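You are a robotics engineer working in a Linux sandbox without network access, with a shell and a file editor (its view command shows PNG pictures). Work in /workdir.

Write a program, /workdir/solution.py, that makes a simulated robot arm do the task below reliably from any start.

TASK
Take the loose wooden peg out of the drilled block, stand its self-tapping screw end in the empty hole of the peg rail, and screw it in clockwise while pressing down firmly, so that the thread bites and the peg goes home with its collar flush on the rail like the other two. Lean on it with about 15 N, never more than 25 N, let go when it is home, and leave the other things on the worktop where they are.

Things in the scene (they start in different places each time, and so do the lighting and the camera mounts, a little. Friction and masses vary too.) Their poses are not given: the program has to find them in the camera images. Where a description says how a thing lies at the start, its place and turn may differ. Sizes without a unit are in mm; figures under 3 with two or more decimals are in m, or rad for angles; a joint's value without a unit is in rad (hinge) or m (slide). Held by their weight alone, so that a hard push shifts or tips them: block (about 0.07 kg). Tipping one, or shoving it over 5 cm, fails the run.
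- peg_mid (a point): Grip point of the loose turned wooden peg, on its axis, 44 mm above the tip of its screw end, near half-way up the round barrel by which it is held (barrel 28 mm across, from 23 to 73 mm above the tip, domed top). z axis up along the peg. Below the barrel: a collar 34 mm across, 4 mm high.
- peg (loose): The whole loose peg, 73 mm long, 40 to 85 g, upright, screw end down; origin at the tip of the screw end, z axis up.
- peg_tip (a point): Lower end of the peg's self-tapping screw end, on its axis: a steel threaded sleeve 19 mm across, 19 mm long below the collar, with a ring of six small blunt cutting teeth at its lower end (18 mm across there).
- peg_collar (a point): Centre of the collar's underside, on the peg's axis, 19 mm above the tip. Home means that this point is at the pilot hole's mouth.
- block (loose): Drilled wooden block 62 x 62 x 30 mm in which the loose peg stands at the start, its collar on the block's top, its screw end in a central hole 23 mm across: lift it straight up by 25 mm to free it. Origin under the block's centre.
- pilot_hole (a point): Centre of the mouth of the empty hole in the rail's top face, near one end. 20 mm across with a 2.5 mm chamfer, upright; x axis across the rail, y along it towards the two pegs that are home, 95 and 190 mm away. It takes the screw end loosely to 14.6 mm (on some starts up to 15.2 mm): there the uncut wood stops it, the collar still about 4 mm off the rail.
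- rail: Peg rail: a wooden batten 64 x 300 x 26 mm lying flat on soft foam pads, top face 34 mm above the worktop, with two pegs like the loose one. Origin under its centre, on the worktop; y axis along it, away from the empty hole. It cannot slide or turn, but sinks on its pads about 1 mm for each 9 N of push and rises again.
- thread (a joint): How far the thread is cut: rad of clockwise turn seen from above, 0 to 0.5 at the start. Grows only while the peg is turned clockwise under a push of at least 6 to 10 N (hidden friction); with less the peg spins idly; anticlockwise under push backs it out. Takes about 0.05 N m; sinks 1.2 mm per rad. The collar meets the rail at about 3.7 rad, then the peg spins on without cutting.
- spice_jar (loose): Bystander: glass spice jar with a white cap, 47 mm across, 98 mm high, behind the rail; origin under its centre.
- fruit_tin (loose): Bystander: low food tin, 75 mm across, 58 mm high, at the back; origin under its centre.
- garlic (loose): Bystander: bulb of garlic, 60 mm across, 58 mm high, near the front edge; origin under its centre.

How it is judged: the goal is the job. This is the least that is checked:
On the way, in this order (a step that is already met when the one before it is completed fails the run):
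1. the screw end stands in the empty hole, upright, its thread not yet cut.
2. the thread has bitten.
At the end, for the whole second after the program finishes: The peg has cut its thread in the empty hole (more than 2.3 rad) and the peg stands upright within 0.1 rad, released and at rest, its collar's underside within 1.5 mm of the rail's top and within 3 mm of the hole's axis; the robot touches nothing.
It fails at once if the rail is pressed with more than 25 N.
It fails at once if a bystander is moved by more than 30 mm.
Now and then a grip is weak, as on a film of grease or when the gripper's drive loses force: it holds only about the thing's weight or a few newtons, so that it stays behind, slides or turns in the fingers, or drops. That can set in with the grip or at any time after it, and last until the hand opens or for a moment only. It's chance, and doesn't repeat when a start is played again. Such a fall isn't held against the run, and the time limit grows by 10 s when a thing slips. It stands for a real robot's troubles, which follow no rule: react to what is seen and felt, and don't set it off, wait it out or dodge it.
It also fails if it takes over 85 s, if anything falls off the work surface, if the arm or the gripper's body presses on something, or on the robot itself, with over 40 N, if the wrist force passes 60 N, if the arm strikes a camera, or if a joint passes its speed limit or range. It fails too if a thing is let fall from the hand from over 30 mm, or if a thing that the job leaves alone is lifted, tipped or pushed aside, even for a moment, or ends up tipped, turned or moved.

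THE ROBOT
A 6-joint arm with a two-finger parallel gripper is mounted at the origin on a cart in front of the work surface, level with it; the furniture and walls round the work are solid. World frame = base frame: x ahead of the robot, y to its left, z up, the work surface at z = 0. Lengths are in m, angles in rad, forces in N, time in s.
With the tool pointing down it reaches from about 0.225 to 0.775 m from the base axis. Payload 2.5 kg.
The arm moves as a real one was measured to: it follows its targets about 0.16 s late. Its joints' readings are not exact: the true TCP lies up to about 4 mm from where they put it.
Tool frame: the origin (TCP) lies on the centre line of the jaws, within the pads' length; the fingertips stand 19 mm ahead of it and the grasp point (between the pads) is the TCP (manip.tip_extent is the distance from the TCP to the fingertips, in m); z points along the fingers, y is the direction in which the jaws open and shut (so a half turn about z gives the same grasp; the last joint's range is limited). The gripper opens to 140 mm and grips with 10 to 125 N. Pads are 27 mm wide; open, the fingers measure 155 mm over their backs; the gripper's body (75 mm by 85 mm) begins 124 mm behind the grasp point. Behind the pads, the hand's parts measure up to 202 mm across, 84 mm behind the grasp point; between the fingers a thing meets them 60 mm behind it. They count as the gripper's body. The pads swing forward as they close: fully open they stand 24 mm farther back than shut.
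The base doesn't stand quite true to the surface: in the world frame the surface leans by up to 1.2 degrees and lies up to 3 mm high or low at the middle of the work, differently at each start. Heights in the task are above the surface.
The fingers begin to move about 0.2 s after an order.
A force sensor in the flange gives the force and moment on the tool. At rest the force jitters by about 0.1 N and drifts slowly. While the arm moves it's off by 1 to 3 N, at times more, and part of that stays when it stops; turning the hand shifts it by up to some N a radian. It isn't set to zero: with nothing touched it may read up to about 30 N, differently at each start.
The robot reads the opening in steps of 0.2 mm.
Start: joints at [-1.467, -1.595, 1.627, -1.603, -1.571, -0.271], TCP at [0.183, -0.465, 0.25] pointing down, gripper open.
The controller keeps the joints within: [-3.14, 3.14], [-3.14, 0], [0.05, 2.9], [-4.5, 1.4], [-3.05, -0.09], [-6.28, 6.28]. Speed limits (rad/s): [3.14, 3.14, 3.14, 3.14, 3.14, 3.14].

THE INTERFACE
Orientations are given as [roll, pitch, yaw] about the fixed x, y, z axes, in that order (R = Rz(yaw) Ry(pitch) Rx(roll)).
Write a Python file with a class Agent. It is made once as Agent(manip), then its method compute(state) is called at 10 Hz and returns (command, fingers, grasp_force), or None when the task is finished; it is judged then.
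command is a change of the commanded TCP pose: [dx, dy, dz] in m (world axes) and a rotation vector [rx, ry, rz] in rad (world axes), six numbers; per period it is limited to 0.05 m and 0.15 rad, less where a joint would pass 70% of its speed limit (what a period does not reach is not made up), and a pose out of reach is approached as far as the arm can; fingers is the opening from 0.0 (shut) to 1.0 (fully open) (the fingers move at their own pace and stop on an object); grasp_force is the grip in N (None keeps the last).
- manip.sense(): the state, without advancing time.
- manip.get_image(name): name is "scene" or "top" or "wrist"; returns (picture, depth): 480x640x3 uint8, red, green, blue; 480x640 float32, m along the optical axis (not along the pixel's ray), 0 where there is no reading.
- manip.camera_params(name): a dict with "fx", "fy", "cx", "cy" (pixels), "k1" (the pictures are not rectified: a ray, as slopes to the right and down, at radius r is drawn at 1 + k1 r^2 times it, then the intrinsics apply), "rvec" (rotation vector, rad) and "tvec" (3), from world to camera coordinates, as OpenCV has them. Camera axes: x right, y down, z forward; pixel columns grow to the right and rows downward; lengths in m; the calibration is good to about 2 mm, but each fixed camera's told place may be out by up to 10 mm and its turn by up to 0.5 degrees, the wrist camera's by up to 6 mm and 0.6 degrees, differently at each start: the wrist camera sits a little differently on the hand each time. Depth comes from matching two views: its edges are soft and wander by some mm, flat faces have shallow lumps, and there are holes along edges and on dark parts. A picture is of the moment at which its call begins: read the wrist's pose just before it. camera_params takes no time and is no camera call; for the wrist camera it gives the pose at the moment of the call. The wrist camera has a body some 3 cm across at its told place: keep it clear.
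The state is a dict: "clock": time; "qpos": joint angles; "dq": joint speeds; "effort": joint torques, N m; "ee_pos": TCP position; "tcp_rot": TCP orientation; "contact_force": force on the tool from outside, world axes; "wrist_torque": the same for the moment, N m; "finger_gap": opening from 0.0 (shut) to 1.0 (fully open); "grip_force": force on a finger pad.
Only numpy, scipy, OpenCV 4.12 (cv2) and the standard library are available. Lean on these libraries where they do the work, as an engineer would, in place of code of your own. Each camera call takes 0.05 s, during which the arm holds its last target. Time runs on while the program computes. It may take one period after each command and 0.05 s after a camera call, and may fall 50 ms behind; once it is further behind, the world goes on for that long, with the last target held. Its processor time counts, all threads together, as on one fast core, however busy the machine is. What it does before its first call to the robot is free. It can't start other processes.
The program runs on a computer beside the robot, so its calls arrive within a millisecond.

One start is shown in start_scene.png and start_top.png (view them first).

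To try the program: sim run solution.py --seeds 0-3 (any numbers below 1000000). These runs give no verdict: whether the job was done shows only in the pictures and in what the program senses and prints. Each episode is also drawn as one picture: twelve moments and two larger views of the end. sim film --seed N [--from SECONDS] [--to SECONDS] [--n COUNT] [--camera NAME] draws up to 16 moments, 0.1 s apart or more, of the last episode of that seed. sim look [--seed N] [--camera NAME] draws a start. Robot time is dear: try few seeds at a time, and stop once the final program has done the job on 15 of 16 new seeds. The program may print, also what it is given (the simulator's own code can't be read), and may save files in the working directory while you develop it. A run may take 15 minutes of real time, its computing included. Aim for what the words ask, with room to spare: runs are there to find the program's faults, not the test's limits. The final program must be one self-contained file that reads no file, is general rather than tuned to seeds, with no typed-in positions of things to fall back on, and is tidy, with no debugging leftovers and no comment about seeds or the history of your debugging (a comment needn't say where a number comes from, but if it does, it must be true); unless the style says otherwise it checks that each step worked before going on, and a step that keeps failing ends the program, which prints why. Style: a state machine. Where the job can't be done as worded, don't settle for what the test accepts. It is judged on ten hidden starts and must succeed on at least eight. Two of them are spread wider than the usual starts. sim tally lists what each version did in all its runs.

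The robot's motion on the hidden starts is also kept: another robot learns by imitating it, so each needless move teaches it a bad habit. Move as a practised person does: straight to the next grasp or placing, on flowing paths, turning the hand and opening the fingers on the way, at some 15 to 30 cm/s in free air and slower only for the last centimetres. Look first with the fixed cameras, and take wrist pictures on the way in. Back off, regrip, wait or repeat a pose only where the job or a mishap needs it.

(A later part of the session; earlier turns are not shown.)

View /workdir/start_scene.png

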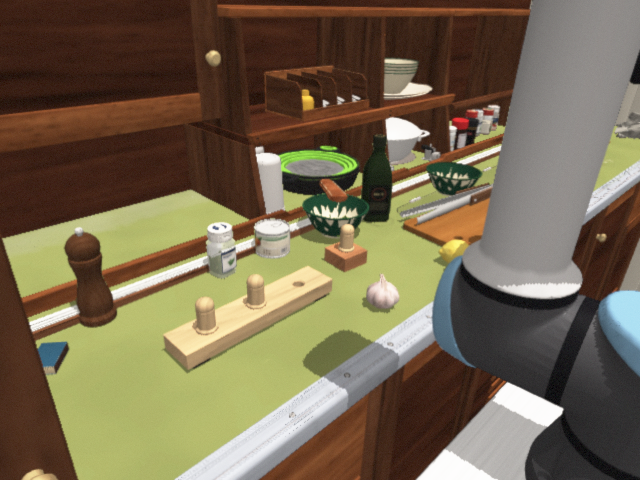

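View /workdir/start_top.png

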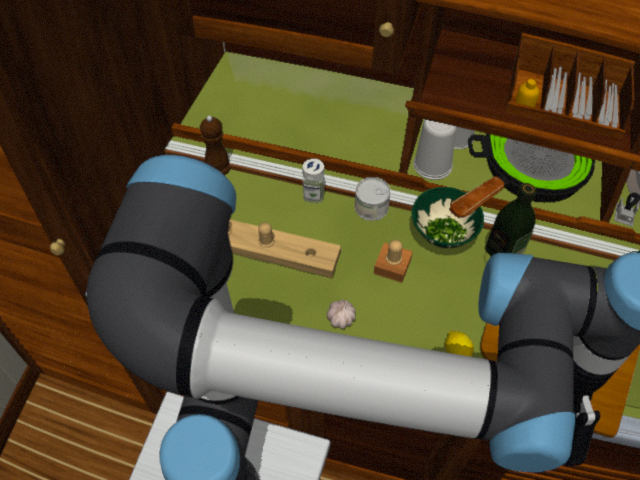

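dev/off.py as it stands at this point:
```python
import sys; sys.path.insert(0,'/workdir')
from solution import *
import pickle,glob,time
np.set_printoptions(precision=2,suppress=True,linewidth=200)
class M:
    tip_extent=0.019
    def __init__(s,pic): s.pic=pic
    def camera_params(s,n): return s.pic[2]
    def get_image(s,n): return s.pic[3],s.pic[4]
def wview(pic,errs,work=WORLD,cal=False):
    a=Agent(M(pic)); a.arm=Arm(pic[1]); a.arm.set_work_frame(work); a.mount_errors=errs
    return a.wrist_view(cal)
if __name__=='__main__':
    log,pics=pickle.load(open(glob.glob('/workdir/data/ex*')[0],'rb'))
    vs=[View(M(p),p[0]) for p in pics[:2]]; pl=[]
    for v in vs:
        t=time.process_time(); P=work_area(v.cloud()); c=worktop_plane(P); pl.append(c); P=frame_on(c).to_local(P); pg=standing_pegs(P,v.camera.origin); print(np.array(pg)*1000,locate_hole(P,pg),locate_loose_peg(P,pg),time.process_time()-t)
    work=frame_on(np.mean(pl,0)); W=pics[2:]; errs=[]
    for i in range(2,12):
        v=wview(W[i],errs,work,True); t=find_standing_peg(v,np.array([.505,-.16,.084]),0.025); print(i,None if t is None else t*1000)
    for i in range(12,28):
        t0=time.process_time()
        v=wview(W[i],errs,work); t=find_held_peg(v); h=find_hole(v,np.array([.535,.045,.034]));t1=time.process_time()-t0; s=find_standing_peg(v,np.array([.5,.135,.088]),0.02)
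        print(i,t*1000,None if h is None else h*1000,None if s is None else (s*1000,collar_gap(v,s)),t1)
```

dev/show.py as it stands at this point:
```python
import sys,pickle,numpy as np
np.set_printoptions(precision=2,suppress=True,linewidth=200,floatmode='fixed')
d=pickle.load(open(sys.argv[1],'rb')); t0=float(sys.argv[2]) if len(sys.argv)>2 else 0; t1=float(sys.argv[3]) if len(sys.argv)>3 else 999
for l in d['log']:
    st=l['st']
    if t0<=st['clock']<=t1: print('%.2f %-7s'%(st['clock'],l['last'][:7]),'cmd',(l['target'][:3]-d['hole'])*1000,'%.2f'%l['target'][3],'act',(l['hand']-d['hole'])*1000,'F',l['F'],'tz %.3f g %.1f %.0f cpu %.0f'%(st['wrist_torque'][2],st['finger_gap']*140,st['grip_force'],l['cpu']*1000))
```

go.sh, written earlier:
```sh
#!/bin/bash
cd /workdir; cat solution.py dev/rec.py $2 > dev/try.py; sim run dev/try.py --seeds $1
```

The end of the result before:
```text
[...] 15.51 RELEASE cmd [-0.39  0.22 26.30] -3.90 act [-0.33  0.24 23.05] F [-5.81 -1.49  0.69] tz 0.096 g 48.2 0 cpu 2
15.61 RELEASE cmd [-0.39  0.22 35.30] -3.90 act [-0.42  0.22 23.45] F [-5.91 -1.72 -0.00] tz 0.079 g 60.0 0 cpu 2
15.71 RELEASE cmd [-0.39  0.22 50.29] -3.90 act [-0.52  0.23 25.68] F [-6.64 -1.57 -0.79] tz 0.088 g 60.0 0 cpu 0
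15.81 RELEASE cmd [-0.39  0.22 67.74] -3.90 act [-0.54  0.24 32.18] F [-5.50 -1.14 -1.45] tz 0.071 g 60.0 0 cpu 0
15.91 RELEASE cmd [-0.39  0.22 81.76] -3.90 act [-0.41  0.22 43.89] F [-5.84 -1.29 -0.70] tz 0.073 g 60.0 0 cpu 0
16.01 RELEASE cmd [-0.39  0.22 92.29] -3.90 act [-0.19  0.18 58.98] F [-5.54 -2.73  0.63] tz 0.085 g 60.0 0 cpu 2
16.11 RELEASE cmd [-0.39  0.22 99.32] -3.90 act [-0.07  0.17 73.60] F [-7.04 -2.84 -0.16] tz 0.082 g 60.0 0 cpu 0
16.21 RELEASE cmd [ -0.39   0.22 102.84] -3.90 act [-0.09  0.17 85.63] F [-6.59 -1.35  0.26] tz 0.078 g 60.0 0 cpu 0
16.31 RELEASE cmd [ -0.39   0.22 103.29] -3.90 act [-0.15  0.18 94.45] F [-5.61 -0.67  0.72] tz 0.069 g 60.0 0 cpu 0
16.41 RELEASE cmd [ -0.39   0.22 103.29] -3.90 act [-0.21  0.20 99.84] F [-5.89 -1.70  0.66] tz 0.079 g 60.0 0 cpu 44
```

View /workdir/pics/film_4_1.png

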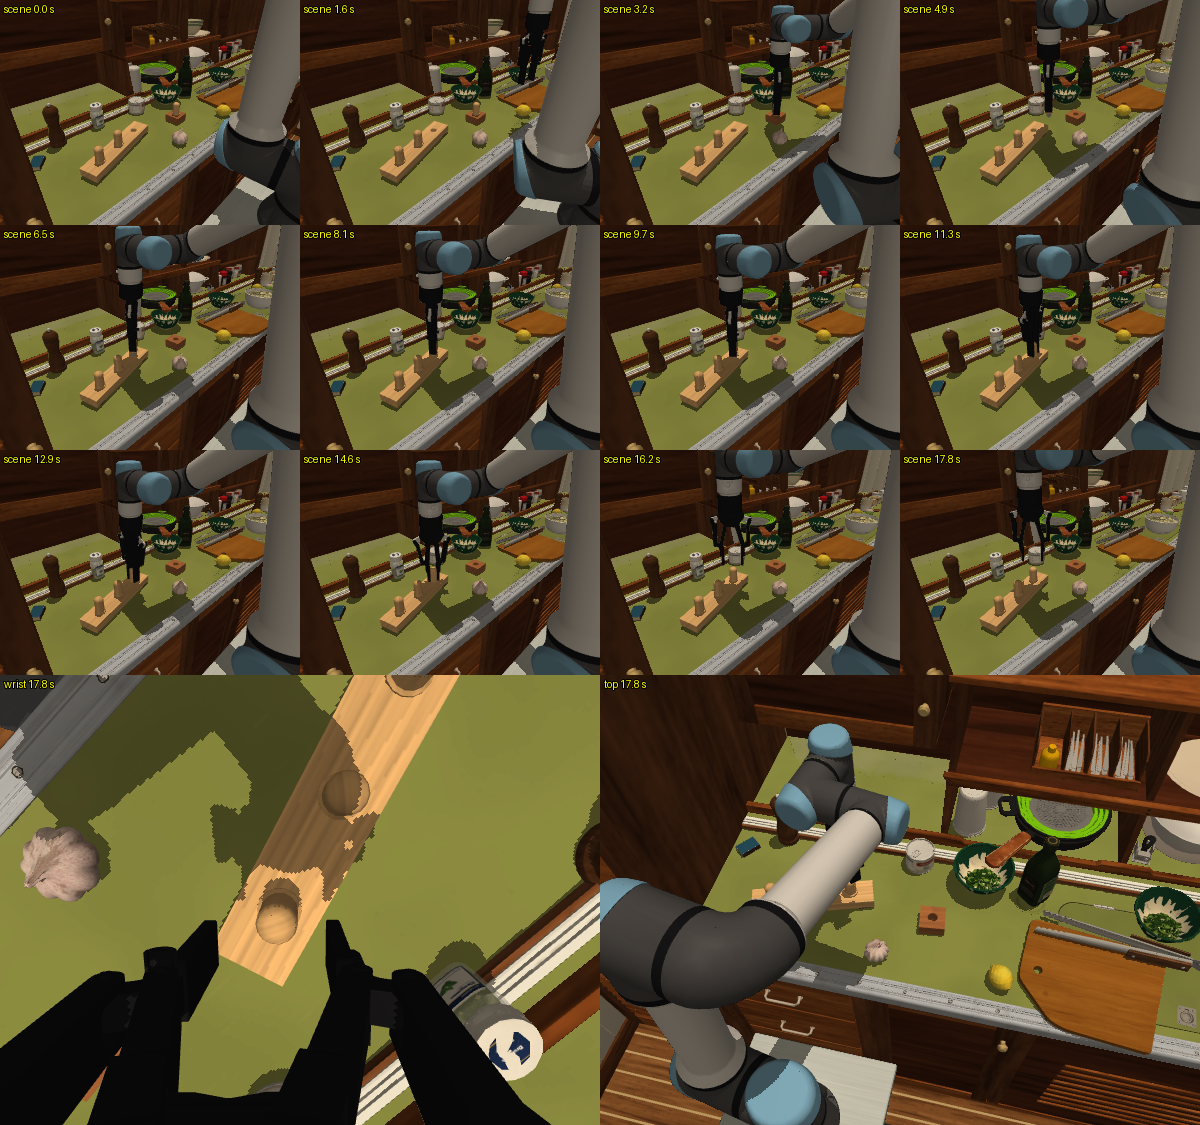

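```bash
cd /workdir/dev; cat > v5.py <<'E'
from off import *
d=pickle.load(open(sys.argv[1],'rb')); work=Frame(*d['work']); errs=[]
W=[p for p in d['pics'] if p[0]=='wrist']
import io,contextlib
with contextlib.redirect_stdout(io.StringIO()):
    for p in W[:3]: wview(p,errs,work,True)
h=d['hole']
for p in W[5:]:
    v=wview(p,errs,work); P=v.cloud(h,0.15); P=around(P,h,0,0.13)
    R=P[np.abs(P[:,2]-h[2]+0.001)<0.004]; pl=fit_plane(R,(0.003,0.002,0.0015))
    t=find_held_peg(v) if v.gap<0.035 else None
    t=v.hand.to_parent(t) if t is not None else find_standing_peg(v,h+[0,0,0.054],0.01)
    o=[]
    Q=around(P,h,0.08,0.11); Q=Q[np.abs(Q[:,2]-h[2]-0.05)<0.01]; Q=Q[norm(v.hand.to_local(Q)[:,:2])>0.08]
    n=find_standing_peg(v,np.median(Q,0),0.01) if len(Q)>100 else None
    for q in (t,n):
        if q is not None: o.append(((q-h)*1000,'plane gap %.2f ring gap %.2f'%((q[2]-0.054-pl@[*q[:2],1])*1000,(collar_gap(v,q) or 0)*1000)))
    print('%.1f'%p[1]['clock'],pl[:2]*1000,'rail %.2f'%((pl@[*h[:2],1]-h[2])*1000),o)
im=W[-1][3]; u,vv=v.project(h).astype(int); cv2.imwrite('/workdir/pics/o.png',cv2.resize(im[max(vv-200,0):vv+70,u-130:u+130,::-1],None,fx=3,fy=3,interpolation=cv2.INTER_CUBIC))
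E
python3 v5.py ../data/r215551813.pkl; ./go.sh 2-3
```

```text
5.0 [-1.35 -6.29] rail -0.02 [(array([ -5.9 , -53.97, 106.82]), 'plane gap 52.49 ring gap 0.00'), (array([-28.55,  90.68,  53.27]), 'plane gap -0.18 ring gap -0.24')]
10.7 [-0.94 -6.8 ] rail -1.55 [(array([-0.07,  0.34, 54.93]), 'plane gap 2.48 ring gap 2.45'), (array([-28.81,  90.94,  51.81]), 'plane gap -0.05 ring gap -0.07')]
11.3 [-4.5  -6.21] rail -1.59 [(array([-0.23,  0.14, 54.33]), 'plane gap 1.93 ring gap 1.92')]
12.0 [-0.89 -2.21] rail -1.71 [(array([-0.35, -0.04, 53.33]), 'plane gap 1.03 ring gap 0.97')]
12.6 [ 1.06 -0.99] rail -1.73 [(array([-0.23,  0.34, 52.42]), 'plane gap 0.16 ring gap 0.06')]
13.3 [ 5.73 -1.39] rail -2.05 [(array([-0.19,  0.73, 51.82]), 'plane gap -0.14 ring gap -0.17')]
13.9 [ 7.51 -4.32] rail -1.98 [(array([-0.  ,  0.56, 51.89]), 'plane gap -0.12 ring gap -0.09')]
14.6 [ 5.37 -7.02] rail -1.64 [(array([-0.12,  0.44, 52.33]), 'plane gap -0.03 ring gap 0.03'), (array([-29.28,  90.99,  51.33]), 'plane gap -0.24 ring gap -0.28')]
16.4 [ 3.73 -7.74] rail 0.11 [(array([-0.22,  0.43, 54.86]), 'plane gap 0.75 ring gap 0.82'), (array([-29.13,  91.22,  53.02]), 'plane gap -0.27 ring gap -0.29')]
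seed 2: ran (17.4 s, 0.1 s of it while the program computed)
  peaks (forces smoothed over 0.04 s; joint_speed as a share of its limit): {'wrist_N': 17.49, 'joint_speed': 0.41}
  printed:
      0.0 s  SURVEY
      0.0 s  [ 0.53541422 -0.13583175  0.084     ] [ 0.49128779 -0.01636989  0.034     ]
      0.0 s  REACH
      2.0 s  mount [ 5.19114983 -1.77218593 -1.45794889 -6.4198517 ]
      2.0 s  top [ 0.54274217 -0.14741365  0.08370034]
      2.2 s  mount [ 5.17789234 -1.7836356  -1.49351796 -6.08171047]
      2.2 s  top [ 0.54229803 -0.14780945  0.08400462]
      2.6 s  mount [ 4.74098244 -1.59698379 -1.59804448  4.97567991]
      2.6 s  top [ 0.54261694 -0.1472228   0.08393579]
      3.2 s  GRIP
      3.6 s  CARRY
      4.0 s  held [ 2.57445129e-05 -1.87263988e-04 -2.59428647e-02] hole [ 0.49628779 -0.02686989  0.03341142]
      4.5 s  held [ 0.00014921 -0.00020913 -0.02594116] hole [ 0.49603779 -0.02611989  0.0333763 ]
      4.8 s  held [ 1.71207075e-05 -1.87556568e-04 -2.59663860e-02] hole [ 0.49578779 -0.02586989  0.03349278]
      5.6 s  INSERT
     10.3 s  SCREW
     10.3 s  0.00 held [ -0.15060345  -0.36128739 -31.03212304] gap 2.893135102274597
     10.9 s  0.63 held [  0.04629259  -0.32876257 -31.00663953] gap 2.246767974783459
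     11.6 s  1.41 held [ -0.2711522   -0.36023356 -31.07129093] gap 1.3928397316031182
     12.2 s  2.19 held [-1.30901100e-01  7.83325964e-03 -3.10693301e+01] gap 0.5040867394184023
     12.9 s  2.97 held [ -0.06120149  -0.13149608 -30.88231195] gap -0.14359967721847
     13.6 s  3.75 held [  0.05325467  -0.30062683 -30.90679089] gap -0.1352998943970618
     14.2 s  4.53 held [ 2.06048514e-02 -3.90059164e-01 -3.08732415e+01] gap -0.04892326671729341
     14.8 s  RELEASE
     16.1 s  top [ 0.49595599 -0.02608119  0.08840379] gap 0.7788374450069108
    /workdir/data/r215687427.pkl
seed 3: ran (16.69 s, 0.09 s of it while the program computed)
  peaks (forces smoothed over 0.04 s; joint_speed as a share of its limit): {'wrist_N': 17.92, 'joint_speed': 0.41}
  printed:
      0.0 s  SURVEY
      0.0 s  [ 0.50838438 -0.25443905  0.084     ] [ 0.47070594 -0.00994379  0.034     ]
      0.0 s  REACH
      1.7 s  mount [ 0.77809294 -0.20654167  2.61929329  2.03136394]
      1.7 s  top [ 0.50543906 -0.26418292  0.08322456]
      1.9 s  mount [ 0.77366033 -0.20758233  2.61770791  2.14604002]
      1.9 s  top [ 0.5052868  -0.26430231  0.08343046]
      2.3 s  mount [ 0.76009416 -0.20775832  2.60461769  2.11400111]
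      2.3 s  top [ 0.50548503 -0.26377557  0.08329119]
      2.9 s  GRIP
      3.3 s  CARRY
      3.6 s  held [ 3.12566421e-04  3.84474912e-05 -2.56536504e-02] hole None
      4.7 s  held [ 3.88320320e-04 -3.70744640e-05 -2.56423762e-02] hole [ 0.47270594 -0.01869379  0.03466839]
      4.8 s  held [ 0.00040708  0.0001036  -0.02570216] hole [ 0.47245594 -0.01844379  0.03467167]
      5.7 s  INSERT
      9.6 s  SCREW
      9.6 s  0.00 held [  0.42770871   0.12337152 -25.75344523] gap 2.341094231846003
     10.2 s  0.63 held [  0.29369132   0.15150289 -25.74797423] gap 1.8071872938263263
     10.9 s  1.41 held [  0.31107216   0.09941362 -25.7307544 ] gap 0.994767668130836
     11.5 s  2.19 held [  0.41848538   0.06992161 -25.69608871] gap 0.07319229334921962
     12.2 s  2.97 held [  0.26781406   0.24505909 -25.69282697] gap -0.029968383283465738
     12.8 s  3.75 held [  0.28751701   0.16274475 -25.76733779] gap 0.07419336280982403
     13.5 s  4.53 held [  0.49533793   0.3727481  -25.71523951] gap 0.00676482093384112
     14.1 s  RELEASE
     15.3 s  top [ 0.47239804 -0.01881176  0.08951227] gap 0.6544996039453133
    /workdir/data/r215659884.pkl
seed 2 drawn, picture: /workdir/pics/film_6_2.png
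seed 3 drawn, picture: /workdir/pics/film_6_3.png
2 run
```

```bash
cd /workdir/dev; python3 show.py ../data/r215687427.pkl 3.4 15.3 | awk 'NR%3==0' | cut -c1-150; python3 v5.py ../data/r215687427.pkl; python3 show.py ../data/r215659884.pkl 7.5 14.6| cut -c1-150;  python3 v5.py ../data/r215659884.pkl
```

View /workdir/pics/o.png

```text
3.65 CARRY   cmd [  46.83 -121.35   27.45] 1.22 act [  47.04 -121.45   24.82] F [-2.44 -0.41 -3.80] tz -0.025 g 25.5 68 cpu 1
3.95 CARRY   cmd [  48.83 -125.30   62.51] 1.22 act [  46.62 -121.28   33.19] F [ -1.53  -0.05 -10.11] tz -0.022 g 26.8 29 cpu 105
4.30 CARRY   cmd [ 34.87 -88.52  83.26] 1.22 act [  47.50 -121.53   66.46] F [-0.85 -1.49 -9.74] tz -0.025 g 26.8 29 cpu 0
4.65 CARRY   cmd [ 11.34 -28.38  82.86] 1.22 act [ 28.43 -71.05  83.77] F [-1.61 -2.05 -8.48] tz -0.032 g 26.8 29 cpu 0
5.00 CARRY   cmd [ 0.26 -0.27 70.80] 1.22 act [  8.77 -21.35  81.30] F [ -2.77  -0.67 -11.60] tz -0.017 g 26.8 29 cpu 0
5.30 CARRY   cmd [ 0.18 -0.09 50.45] 1.22 act [ 0.81 -1.37 66.08] F [ -2.48   0.25 -10.10] tz -0.019 g 26.8 29 cpu 0
5.60 INSERT  cmd [ 0.17 -0.08 48.81] 1.22 act [ 0.06 -0.09 51.08] F [0.05 0.18 0.47] tz -0.010 g 26.8 29 cpu 0
5.90 INSERT  cmd [ 0.17 -0.08 46.75] 1.22 act [ 0.11 -0.07 48.53] F [ 0.11 -0.40  0.97] tz -0.019 g 26.8 29 cpu 3
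6.20 INSERT  cmd [ 0.17 -0.08 44.54] 1.22 act [ 0.12 -0.07 46.36] F [0.69 0.01 0.59] tz -0.009 g 26.8 29 cpu 0
6.50 INSERT  cmd [ 0.17 -0.08 42.28] 1.22 act [ 0.11 -0.07 44.12] F [-0.01 -0.79  0.31] tz -0.010 g 26.8 29 cpu 0
6.80 INSERT  cmd [ 0.17 -0.08 40.02] 1.22 act [ 0.11 -0.06 41.87] F [ 0.86 -0.25  0.32] tz -0.021 g 26.8 29 cpu 0
7.10 INSERT  cmd [ 0.17 -0.08 37.82] 1.22 act [ 0.12 -0.07 39.63] F [-0.05 -0.35  0.76] tz -0.016 g 26.8 29 cpu 0
7.40 INSERT  cmd [ 0.17 -0.08 35.64] 1.22 act [ 0.12 -0.07 37.43] F [-0.21 -0.11  0.78] tz -0.021 g 26.8 29 cpu 0
7.70 INSERT  cmd [ 0.17 -0.08 33.41] 1.22 act [ 0.11 -0.06 35.24] F [ 0.10 -0.01  0.33] tz -0.042 g 26.8 29 cpu 0
8.00 INSERT  cmd [ 0.17 -0.08 31.20] 1.22 act [ 0.12 -0.07 33.02] F [ 0.37 -0.58  0.83] tz -0.013 g 26.8 29 cpu 1
8.30 INSERT  cmd [ 0.17 -0.08 29.54] 1.22 act [ 0.21 -0.09 31.06] F [-1.11  0.34  4.72] tz 0.014 g 26.8 29 cpu 0
8.60 INSERT  cmd [ 0.17 -0.08 27.87] 1.22 act [ 0.22 -0.08 29.42] F [-0.67 -0.24  4.26] tz -0.018 g 26.9 29 cpu 0
8.90 INSERT  cmd [ 0.17 -0.08 26.23] 1.22 act [ 0.22 -0.09 27.78] F [-0.42  0.02  4.23] tz -0.010 g 26.9 29 cpu 0
9.20 INSERT  cmd [ 0.17 -0.08 24.73] 1.22 act [ 0.24 -0.09 26.17] F [-1.35  0.17  5.92] tz -0.016 g 26.9 29 cpu 0
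9.50 INSERT  cmd [ 0.04 -0.06 24.09] 1.22 act [ 0.32 -0.11 25.09] F [-3.02  0.54 11.32] tz -0.012 g 27.1 29 cpu 0
9.80 INSERT  cmd [-0.12 -0.04 23.93] 1.22 act [ 0.29 -0.14 24.68] F [-3.21  0.48 13.69] tz -0.010 g 27.1 29 cpu 0
10.10 INSERT  cmd [-0.12 -0.04 23.93] 1.22 act [ 0.26 -0.15 24.62] F [-3.40  0.67 13.63] tz 0.005 g 27.1 29 cpu 0
10.45 SCREW   cmd [-0.12 -0.04 23.55] 1.10 act [ 0.25 -0.15 24.59] F [-3.25  0.56 13.77] tz 0.014 g 27.1 29 cpu 0
10.75 SCREW   cmd [-0.13 -0.03 22.95] 0.72 act [ 0.38 -0.17 24.23] F [-1.65  1.08 14.36] tz 0.018 g 27.2 29 cpu 0
11.10 SCREW   cmd [-0.13 -0.03 22.47] 0.33 act [ 0.56 -0.24 23.75] F [-1.47  0.58 14.69] tz 0.042 g 27.2 29 cpu 2
11.40 SCREW   cmd [-0.13 -0.02 22.00] -0.06 act [ 0.69 -0.35 23.39] F [ 1.10 -1.38 14.78] tz 0.025 g 27.2 28 cpu 0
11.75 SCREW   cmd [-0.13 -0.02 21.42] -0.45 act [ 0.76 -0.57 22.83] F [ 2.48 -2.08 14.91] tz 0.041 g 27.2 29 cpu 1
12.05 SCREW   cmd [-0.12 -0.01 20.97] -0.84 act [ 0.71 -0.66 22.38] F [ 1.60 -3.95 14.61] tz 0.058 g 27.2 29 cpu 0
12.40 SCREW   cmd [-0.12 -0.01 20.53] -1.23 act [ 0.57 -0.71 21.79] F [-0.10 -4.00 15.80] tz 0.053 g 27.2 29 cpu 0
12.70 SCREW   cmd [-0.11 -0.01 20.35] -1.62 act [ 0.57 -0.48 21.44] F [-0.80 -4.57 18.08] tz 0.125 g 25.8 74 cpu 1
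13.05 SCREW   cmd [-0.11 -0.01 20.30] -2.01 act [ 0.47 -0.44 21.30] F [-2.19 -2.99 18.17] tz 0.140 g 25.8 74 cpu 0
13.35 SCREW   cmd [-0.10 -0.01 20.49] -2.40 act [ 0.40 -0.40 21.28] F [-3.56 -3.53 16.54] tz 0.195 g 25.8 74 cpu 0
13.70 SCREW   cmd [-0.10 -0.02 20.75] -2.79 act [ 0.34 -0.38 21.50] F [-4.30 -4.57 16.04] tz 0.174 g 25.8 74 cpu 0
14.00 SCREW   cmd [-0.10 -0.02 20.90] -3.18 act [ 0.31 -0.38 21.61] F [-5.10 -4.27 15.44] tz 0.189 g 25.8 74 cpu 0
14.35 SCREW   cmd [-0.10 -0.03 20.93] -3.44 act [ 0.30 -0.38 21.68] F [-4.61 -3.51 14.51] tz 0.147 g 25.8 74 cpu 0
14.65 SCREW   cmd [-0.10 -0.03 20.93] -3.44 act [ 0.31 -0.38 21.71] F [-4.17 -2.55 15.05] tz 0.132 g 25.8 74 cpu 0
14.95 RELEASE cmd [-0.10 -0.03 23.66] -3.44 act [ 0.27 -0.36 21.91] F [-3.68 -2.88 12.33] tz 0.118 g 25.8 74 cpu 0
15.25 RELEASE cmd [-0.10 -0.03 35.66] -3.44 act [-0.12 -0.04 23.81] F [-1.04 -2.00  0.54] tz 0.036 g 60.0 0 cpu 0
4.8 [ 2.91 -3.84] rail -0.02 [(array([ 21.74, -54.45, 109.98]), 'plane gap 55.72 ring gap 0.00'), (array([20.43, 91.73, 53.66]), 'plane gap -0.03 ring gap -0.08')]
10.3 [-0.87 -0.01] rail -1.48 [(array([-0.18, -0.16, 55.64]), 'plane gap 3.13 ring gap 2.89'), (array([19.95, 92.12, 52.47]), 'plane gap -0.03 ring gap 0.03')]
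10.9 [-10.55   3.53] rail -1.75 [(array([ 0.23,  0.08, 54.91]), 'plane gap 2.66 ring gap 2.25'), (array([20.26, 92.14, 52.16]), 'plane gap -0.19 ring gap -0.08')]
11.6 [-17.98   4.19] rail -1.56 [(array([ 0.38, -0.07, 54.15]), 'plane gap 1.71 ring gap 1.39')]
12.2 [-23.33   8.99] rail -1.31 [(array([ 0.45, -0.56, 53.14]), 'plane gap 0.47 ring gap 0.50')]
12.9 [-19.84   7.33] rail -1.87 [(array([ 0.59, -0.39, 52.22]), 'plane gap 0.10 ring gap -0.14')]
13.6 [-14.27  13.68] rail -1.65 [(array([ 0.5 , -0.6 , 52.28]), 'plane gap -0.06 ring gap -0.14')]
14.2 [-22.1    7.44] rail -1.91 [(array([ 0.25, -0.73, 52.55]), 'plane gap 0.47 ring gap -0.05'), (array([19.14, 92.19, 52.85]), 'plane gap 0.50 ring gap 0.25')]
16.1 [2.21 0.22] rail 0.10 [(array([ 0.17, -0.21, 54.91]), 'plane gap 0.81 ring gap 0.78'), (array([19.68, 92.53, 53.99]), 'plane gap -0.17 ring gap -0.17')]
7.59 INSERT  cmd [-0.30 -0.29 34.97] 1.02 act [-0.35 -0.28 36.87] F [-0.29 -0.57 -0.03] tz -0.013 g 25.5 68 cpu 2
7.69 INSERT  cmd [-0.30 -0.29 34.19] 1.02 act [-0.34 -0.28 36.11] F [-0.36 -0.29 -0.09] tz -0.023 g 25.5 68 cpu 0
7.79 INSERT  cmd [-0.30 -0.29 33.41] 1.02 act [-0.34 -0.27 35.33] F [-0.35 -0.32 -0.10] tz -0.011 g 25.5 68 cpu 1
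7.89 INSERT  cmd [-0.30 -0.29 32.65] 1.02 act [-0.35 -0.28 34.56] F [-0.29 -0.12  0.11] tz -0.008 g 25.5 68 cpu 0
7.99 INSERT  cmd [-0.30 -0.29 31.88] 1.02 act [-0.35 -0.28 33.78] F [-0.25 -0.08  0.06] tz 0.010 g 25.5 68 cpu 1
8.09 INSERT  cmd [-0.30 -0.29 31.13] 1.02 act [-0.35 -0.28 33.01] F [-0.08 -0.19  0.31] tz -0.008 g 25.5 68 cpu 0
8.19 INSERT  cmd [-0.30 -0.29 30.33] 1.02 act [-0.35 -0.28 32.24] F [-0.28 -0.83 -0.12] tz -0.010 g 25.5 68 cpu 0
8.29 INSERT  cmd [-0.30 -0.29 29.73] 1.02 act [-0.32 -0.29 31.51] F [-0.63  0.03  1.76] tz 0.011 g 25.5 68 cpu 0
8.39 INSERT  cmd [-0.31 -0.29 29.33] 1.02 act [-0.26 -0.30 30.87] F [-1.62 -0.29  5.01] tz -0.001 g 25.5 68 cpu 1
8.49 INSERT  cmd [-0.35 -0.29 28.96] 1.02 act [-0.22 -0.30 30.32] F [-2.58  0.43  7.07] tz 0.004 g 25.5 69 cpu 0
8.59 INSERT  cmd [-0.41 -0.27 28.72] 1.02 act [-0.17 -0.31 29.93] F [-3.03  0.82  9.15] tz 0.004 g 25.5 69 cpu 0
8.69 INSERT  cmd [-0.50 -0.24 28.57] 1.02 act [-0.16 -0.31 29.61] F [-3.60  1.26 11.02] tz -0.004 g 25.5 69 cpu 0
8.79 INSERT  cmd [-0.59 -0.20 28.45] 1.02 act [-0.16 -0.31 29.38] F [-3.72  1.41 12.20] tz 0.004 g 25.5 69 cpu 0
8.89 INSERT  cmd [-0.69 -0.17 28.34] 1.02 act [-0.18 -0.31 29.24] F [-3.72  1.37 12.68] tz 0.008 g 25.5 69 cpu 0
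8.99 INSERT  cmd [-0.77 -0.14 28.28] 1.02 act [-0.22 -0.30 29.13] F [-3.53  1.40 13.33] tz -0.001 g 25.5 69 cpu 0
9.09 INSERT  cmd [-0.77 -0.14 28.28] 1.02 act [-0.24 -0.28 29.06] F [-3.62  1.16 13.76] tz 0.001 g 25.5 69 cpu 0
9.19 INSERT  cmd [-0.77 -0.14 28.28] 1.02 act [-0.28 -0.27 29.02] F [-3.34  0.93 13.97] tz -0.011 g 25.5 69 cpu 0
9.29 INSERT  cmd [-0.77 -0.14 28.28] 1.02 act [-0.28 -0.26 29.01] F [-3.38  1.02 14.04] tz 0.011 g 25.5 69 cpu 0
9.39 INSERT  cmd [-0.77 -0.14 28.28] 1.02 act [-0.28 -0.27 29.01] F [-3.30  1.10 13.84] tz -0.000 g 25.5 69 cpu 0
9.49 INSERT  cmd [-0.77 -0.14 28.28] 1.02 act [-0.29 -0.27 29.01] F [-3.33  1.05 13.85] tz -0.026 g 25.5 69 cpu 0
9.59 SCREW   cmd [-0.78 -0.13 28.12] 0.98 act [-0.29 -0.26 29.00] F [-3.48  0.94 14.23] tz 0.002 g 25.5 69 cpu 38
9.74 SCREW   cmd [-0.81 -0.11 27.98] 0.90 act [-0.28 -0.26 28.99] F [-3.10  0.82 14.36] tz 0.017 g 25.5 69 cpu 0
9.84 SCREW   cmd [-0.85 -0.08 27.80] 0.78 act [-0.25 -0.27 28.93] F [-2.91  0.59 14.63] tz 0.030 g 25.5 69 cpu 0
9.94 SCREW   cmd [-0.88 -0.04 27.72] 0.65 act [-0.24 -0.26 28.83] F [-2.91  0.42 15.69] tz 0.025 g 25.5 69 cpu 0
10.04 SCREW   cmd [-0.91  0.01 27.47] 0.52 act [-0.26 -0.24 28.69] F [-2.97  2.21 14.38] tz 0.060 g 25.5 69 cpu 1
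10.14 SCREW   cmd [-0.94  0.05 27.33] 0.39 act [-0.28 -0.21 28.56] F [-3.56  1.57 14.83] tz 0.028 g 25.5 69 cpu 0
10.24 SCREW   cmd [-0.95  0.10 27.18] 0.26 act [-0.27 -0.20 28.41] F [-1.44 -0.12 14.88] tz 0.034 g 25.5 69 cpu 56
10.39 SCREW   cmd [-0.96  0.16 26.97] 0.13 act [-0.30 -0.15 28.21] F [-2.29  2.31 14.48] tz 0.033 g 25.5 69 cpu 1
10.49 SCREW   cmd [-0.97  0.21 26.92] 0.00 act [-0.31 -0.12 28.07] F [-3.82  1.15 15.85] tz 0.039 g 25.5 69 cpu 1
10.59 SCREW   cmd [-0.96  0.26 26.70] -0.13 act [-0.32 -0.08 27.92] F [-2.46  0.99 14.81] tz 0.040 g 25.5 69 cpu 1
10.69 SCREW   cmd [-0.95  0.31 26.55] -0.26 act [-0.33 -0.03 27.80] F [-2.18  1.16 15.01] tz 0.046 g 25.5 69 cpu 0
10.79 SCREW   cmd [-0.94  0.36 26.36] -0.39 act [-0.34  0.01 27.63] F [-2.88  1.91 14.44] tz 0.029 g 25.5 69 cpu 0
10.89 SCREW   cmd [-0.91  0.41 26.12] -0.52 act [-0.35  0.05 27.46] F [-2.07  1.18 13.91] tz 0.040 g 25.5 69 cpu 51
11.04 SCREW   cmd [-0.88  0.46 26.07] -0.65 act [-0.33  0.10 27.23] F [-2.34  1.19 15.62] tz 0.046 g 25.5 69 cpu 0
11.14 SCREW   cmd [-0.85  0.50 25.82] -0.78 act [-0.33  0.13 27.07] F [-1.69  0.99 14.37] tz 0.053 g 25.5 69 cpu 2
11.24 SCREW   cmd [-0.81  0.53 25.74] -0.91 act [-0.32  0.18 26.93] F [-2.82  1.92 15.52] tz 0.055 g 25.5 69 cpu 0
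11.34 SCREW   cmd [-0.77  0.56 25.64] -1.04 act [-0.31  0.22 26.75] F [-1.95  0.98 15.76] tz 0.074 g 25.5 69 cpu 0
11.44 SCREW   cmd [-0.72  0.59 25.46] -1.17 act [-0.28  0.25 26.61] F [-2.25  1.71 15.30] tz 0.060 g 25.5 69 cpu 0
11.54 SCREW   cmd [-0.67  0.60 25.37] -1.30 act [-0.21  0.30 26.51] F [-1.86  1.26 15.74] tz 0.057 g 25.5 69 cpu 57
11.69 SCREW   cmd [-0.62  0.61 25.23] -1.43 act [-0.18  0.33 26.32] F [-1.38  1.50 15.53] tz 0.066 g 25.5 69 cpu 0
11.79 SCREW   cmd [-0.57  0.62 25.11] -1.56 act [-0.12  0.34 26.25] F [-2.47  1.06 15.71] tz 0.079 g 25.5 69 cpu 2
11.89 SCREW   cmd [-0.51  0.62 25.07] -1.69 act [ 0.01  0.36 26.19] F [ 0.32  1.07 16.55] tz 0.085 g 25.5 69 cpu 0
11.99 SCREW   cmd [-0.46  0.61 24.94] -1.82 act [ 0.12  0.35 26.13] F [-0.43  1.48 16.02] tz 0.108 g 25.5 70 cpu 1
12.09 SCREW   cmd [-0.41  0.59 24.93] -1.95 act [ 0.22  0.35 26.08] F [-0.25  0.74 17.08] tz 0.117 g 25.5 70 cpu 0
12.19 SCREW   cmd [-0.36  0.57 25.02] -2.08 act [ 0.30  0.35 26.02] F [-0.89 -0.06 18.52] tz 0.112 g 25.5 70 cpu 51
12.34 SCREW   cmd [-0.32  0.54 25.01] -2.21 act [ 0.36  0.37 25.97] F [-1.17  0.14 18.42] tz 0.115 g 25.5 70 cpu 0
12.44 SCREW   cmd [-0.28  0.50 24.94] -2.34 act [ 0.39  0.37 25.99] F [-0.71  0.61 17.44] tz 0.104 g 25.5 70 cpu 0
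12.54 SCREW   cmd [-0.24  0.47 25.00] -2.47 act [ 0.41  0.36 25.99] F [-0.65  0.67 18.32] tz 0.118 g 25.5 70 cpu 1
12.64 SCREW   cmd [-0.21  0.42 25.31] -2.60 act [ 0.44  0.34 25.97] F [-0.55 -0.21 18.52] tz 0.120 g 25.5 70 cpu 1
12.74 SCREW   cmd [-0.19  0.38 25.37] -2.73 act [ 0.45  0.33 25.99] F [-0.97  1.23 17.60] tz 0.120 g 25.5 70 cpu 0
12.84 SCREW   cmd [-0.17  0.33 25.45] -2.86 act [ 0.47  0.31 26.12] F [-1.63  0.48 17.00] tz 0.123 g 25.5 70 cpu 58
12.99 SCREW   cmd [-0.16  0.27 25.50] -2.99 act [ 0.48  0.30 26.23] F [-0.65  0.99 16.15] tz 0.093 g 25.5 70 cpu 0
13.09 SCREW   cmd [-0.15  0.22 25.54] -3.12 act [ 0.49  0.27 26.28] F [-1.25  0.89 15.97] tz 0.097 g 25.5 70 cpu 2
13.19 SCREW   cmd [-0.15  0.17 25.47] -3.25 act [ 0.50  0.24 26.32] F [-0.57  0.49 14.60] tz 0.091 g 25.5 70 cpu 2
13.29 SCREW   cmd [-0.16  0.12 25.49] -3.38 act [ 0.51  0.20 26.35] F [-2.12 -0.63 14.94] tz 0.089 g 25.5 70 cpu 0
13.39 SCREW   cmd [-0.18  0.07 25.54] -3.51 act [ 0.52  0.15 26.34] F [-1.22 -0.00 15.44] tz 0.107 g 25.5 70 cpu 0
13.49 SCREW   cmd [-0.20  0.02 25.49] -3.64 act [ 0.52  0.10 26.34] F [ 0.55  1.11 14.79] tz 0.072 g 25.5 70 cpu 31
13.64 SCREW   cmd [-0.20  0.02 25.49] -3.64 act [ 0.52  0.04 26.37] F [-0.25  0.18 15.05] tz 0.084 g 25.5 70 cpu 0
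13.74 SCREW   cmd [-0.20  0.02 25.49] -3.64 act [ 0.51  0.01 26.36] F [-1.53 -0.40 15.39] tz 0.060 g 25.5 70 cpu 0
13.84 SCREW   cmd [-0.20  0.02 25.49] -3.64 act [ 0.50 -0.02 26.35] F [-1.14  0.12 14.82] tz 0.055 g 25.5 70 cpu 0
13.94 SCREW   cmd [-0.20  0.02 25.49] -3.64 act [ 0.50 -0.02 26.34] F [-1.42  0.62 15.00] tz 0.074 g 25.5 70 cpu 0
14.04 SCREW   cmd [-0.20  0.02 25.49] -3.64 act [ 0.51 -0.02 26.34] F [-1.22  0.69 15.01] tz 0.074 g 25.5 70 cpu 1
14.14 RELEASE cmd [-0.20  0.02 28.21] -3.64 act [ 0.50 -0.02 26.34] F [-1.20  0.64 14.94] tz 0.070 g 25.5 70 cpu 0
14.24 RELEASE cmd [-0.20  0.02 28.21] -3.64 act [ 0.45 -0.00 26.54] F [-0.44  0.40 12.20] tz 0.062 g 25.5 69 cpu 0
14.34 RELEASE cmd [-0.20  0.02 28.21] -3.64 act [ 0.35 -0.02 27.65] F [ 1.73 -0.33  5.92] tz 0.017 g 25.5 69 cpu 0
14.44 RELEASE cmd [-0.20  0.02 31.22] -3.64 act [-0.15  0.02 27.94] F [ 1.05 -1.46  0.29] tz 0.004 g 47.9 0 cpu 3
14.54 RELEASE cmd [-0.20  0.02 40.22] -3.64 act [-0.24  0.03 28.36] F [ 0.73 -1.49 -0.08] tz 0.002 g 59.9 0 cpu 0
4.8 [-1.61  4.55] rail -0.00 [(array([  7.7 , -54.99, 108.18]), 'plane gap 54.44 ring gap 0.00'), (array([-4.86, 94.52, 54.14]), 'plane gap -0.30 ring gap -0.28')]
9.6 [-0.56  3.93] rail -1.70 [(array([-0.01,  0.06, 54.76]), 'plane gap 2.45 ring gap 2.34'), (array([-4.83, 94.57, 52.43]), 'plane gap -0.25 ring gap -0.24')]
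10.2 [-1.8   6.12] rail -1.77 [(array([ 0.  , -0.14, 54.16]), 'plane gap 1.93 ring gap 1.81'), (array([-4.42, 94.46, 52.64]), 'plane gap -0.17 ring gap -0.18')]
10.9 [-2.16  9.88] rail -1.77 [(array([-0.11, -0.08, 53.19]), 'plane gap 0.96 ring gap 0.99')]
11.5 [0.63 8.73] rail -1.85 [(array([-0.08, -0.07, 52.21]), 'plane gap 0.06 ring gap 0.07')]
12.2 [2.35 7.61] rail -2.12 [(array([-0.05,  0.15, 51.71]), 'plane gap -0.16 ring gap -0.03')]
12.8 [0.95 2.06] rail -2.17 [(array([ 0.08,  0.29, 51.89]), 'plane gap 0.05 ring gap 0.07')]
13.5 [3.89 0.3 ] rail -1.87 [(array([ 0.04,  0.56, 52.05]), 'plane gap -0.07 ring gap 0.01'), (array([-4.15, 94.1 , 52.46]), 'plane gap 0.32 ring gap 0.30')]
15.3 [ 2.46 -0.67] rail 0.12 [(array([-0.06, -0.37, 54.84]), 'plane gap 0.72 ring gap 0.65'), (array([-5.3 , 93.96, 53.84]), 'plane gap -0.21 ring gap -0.23')]
```

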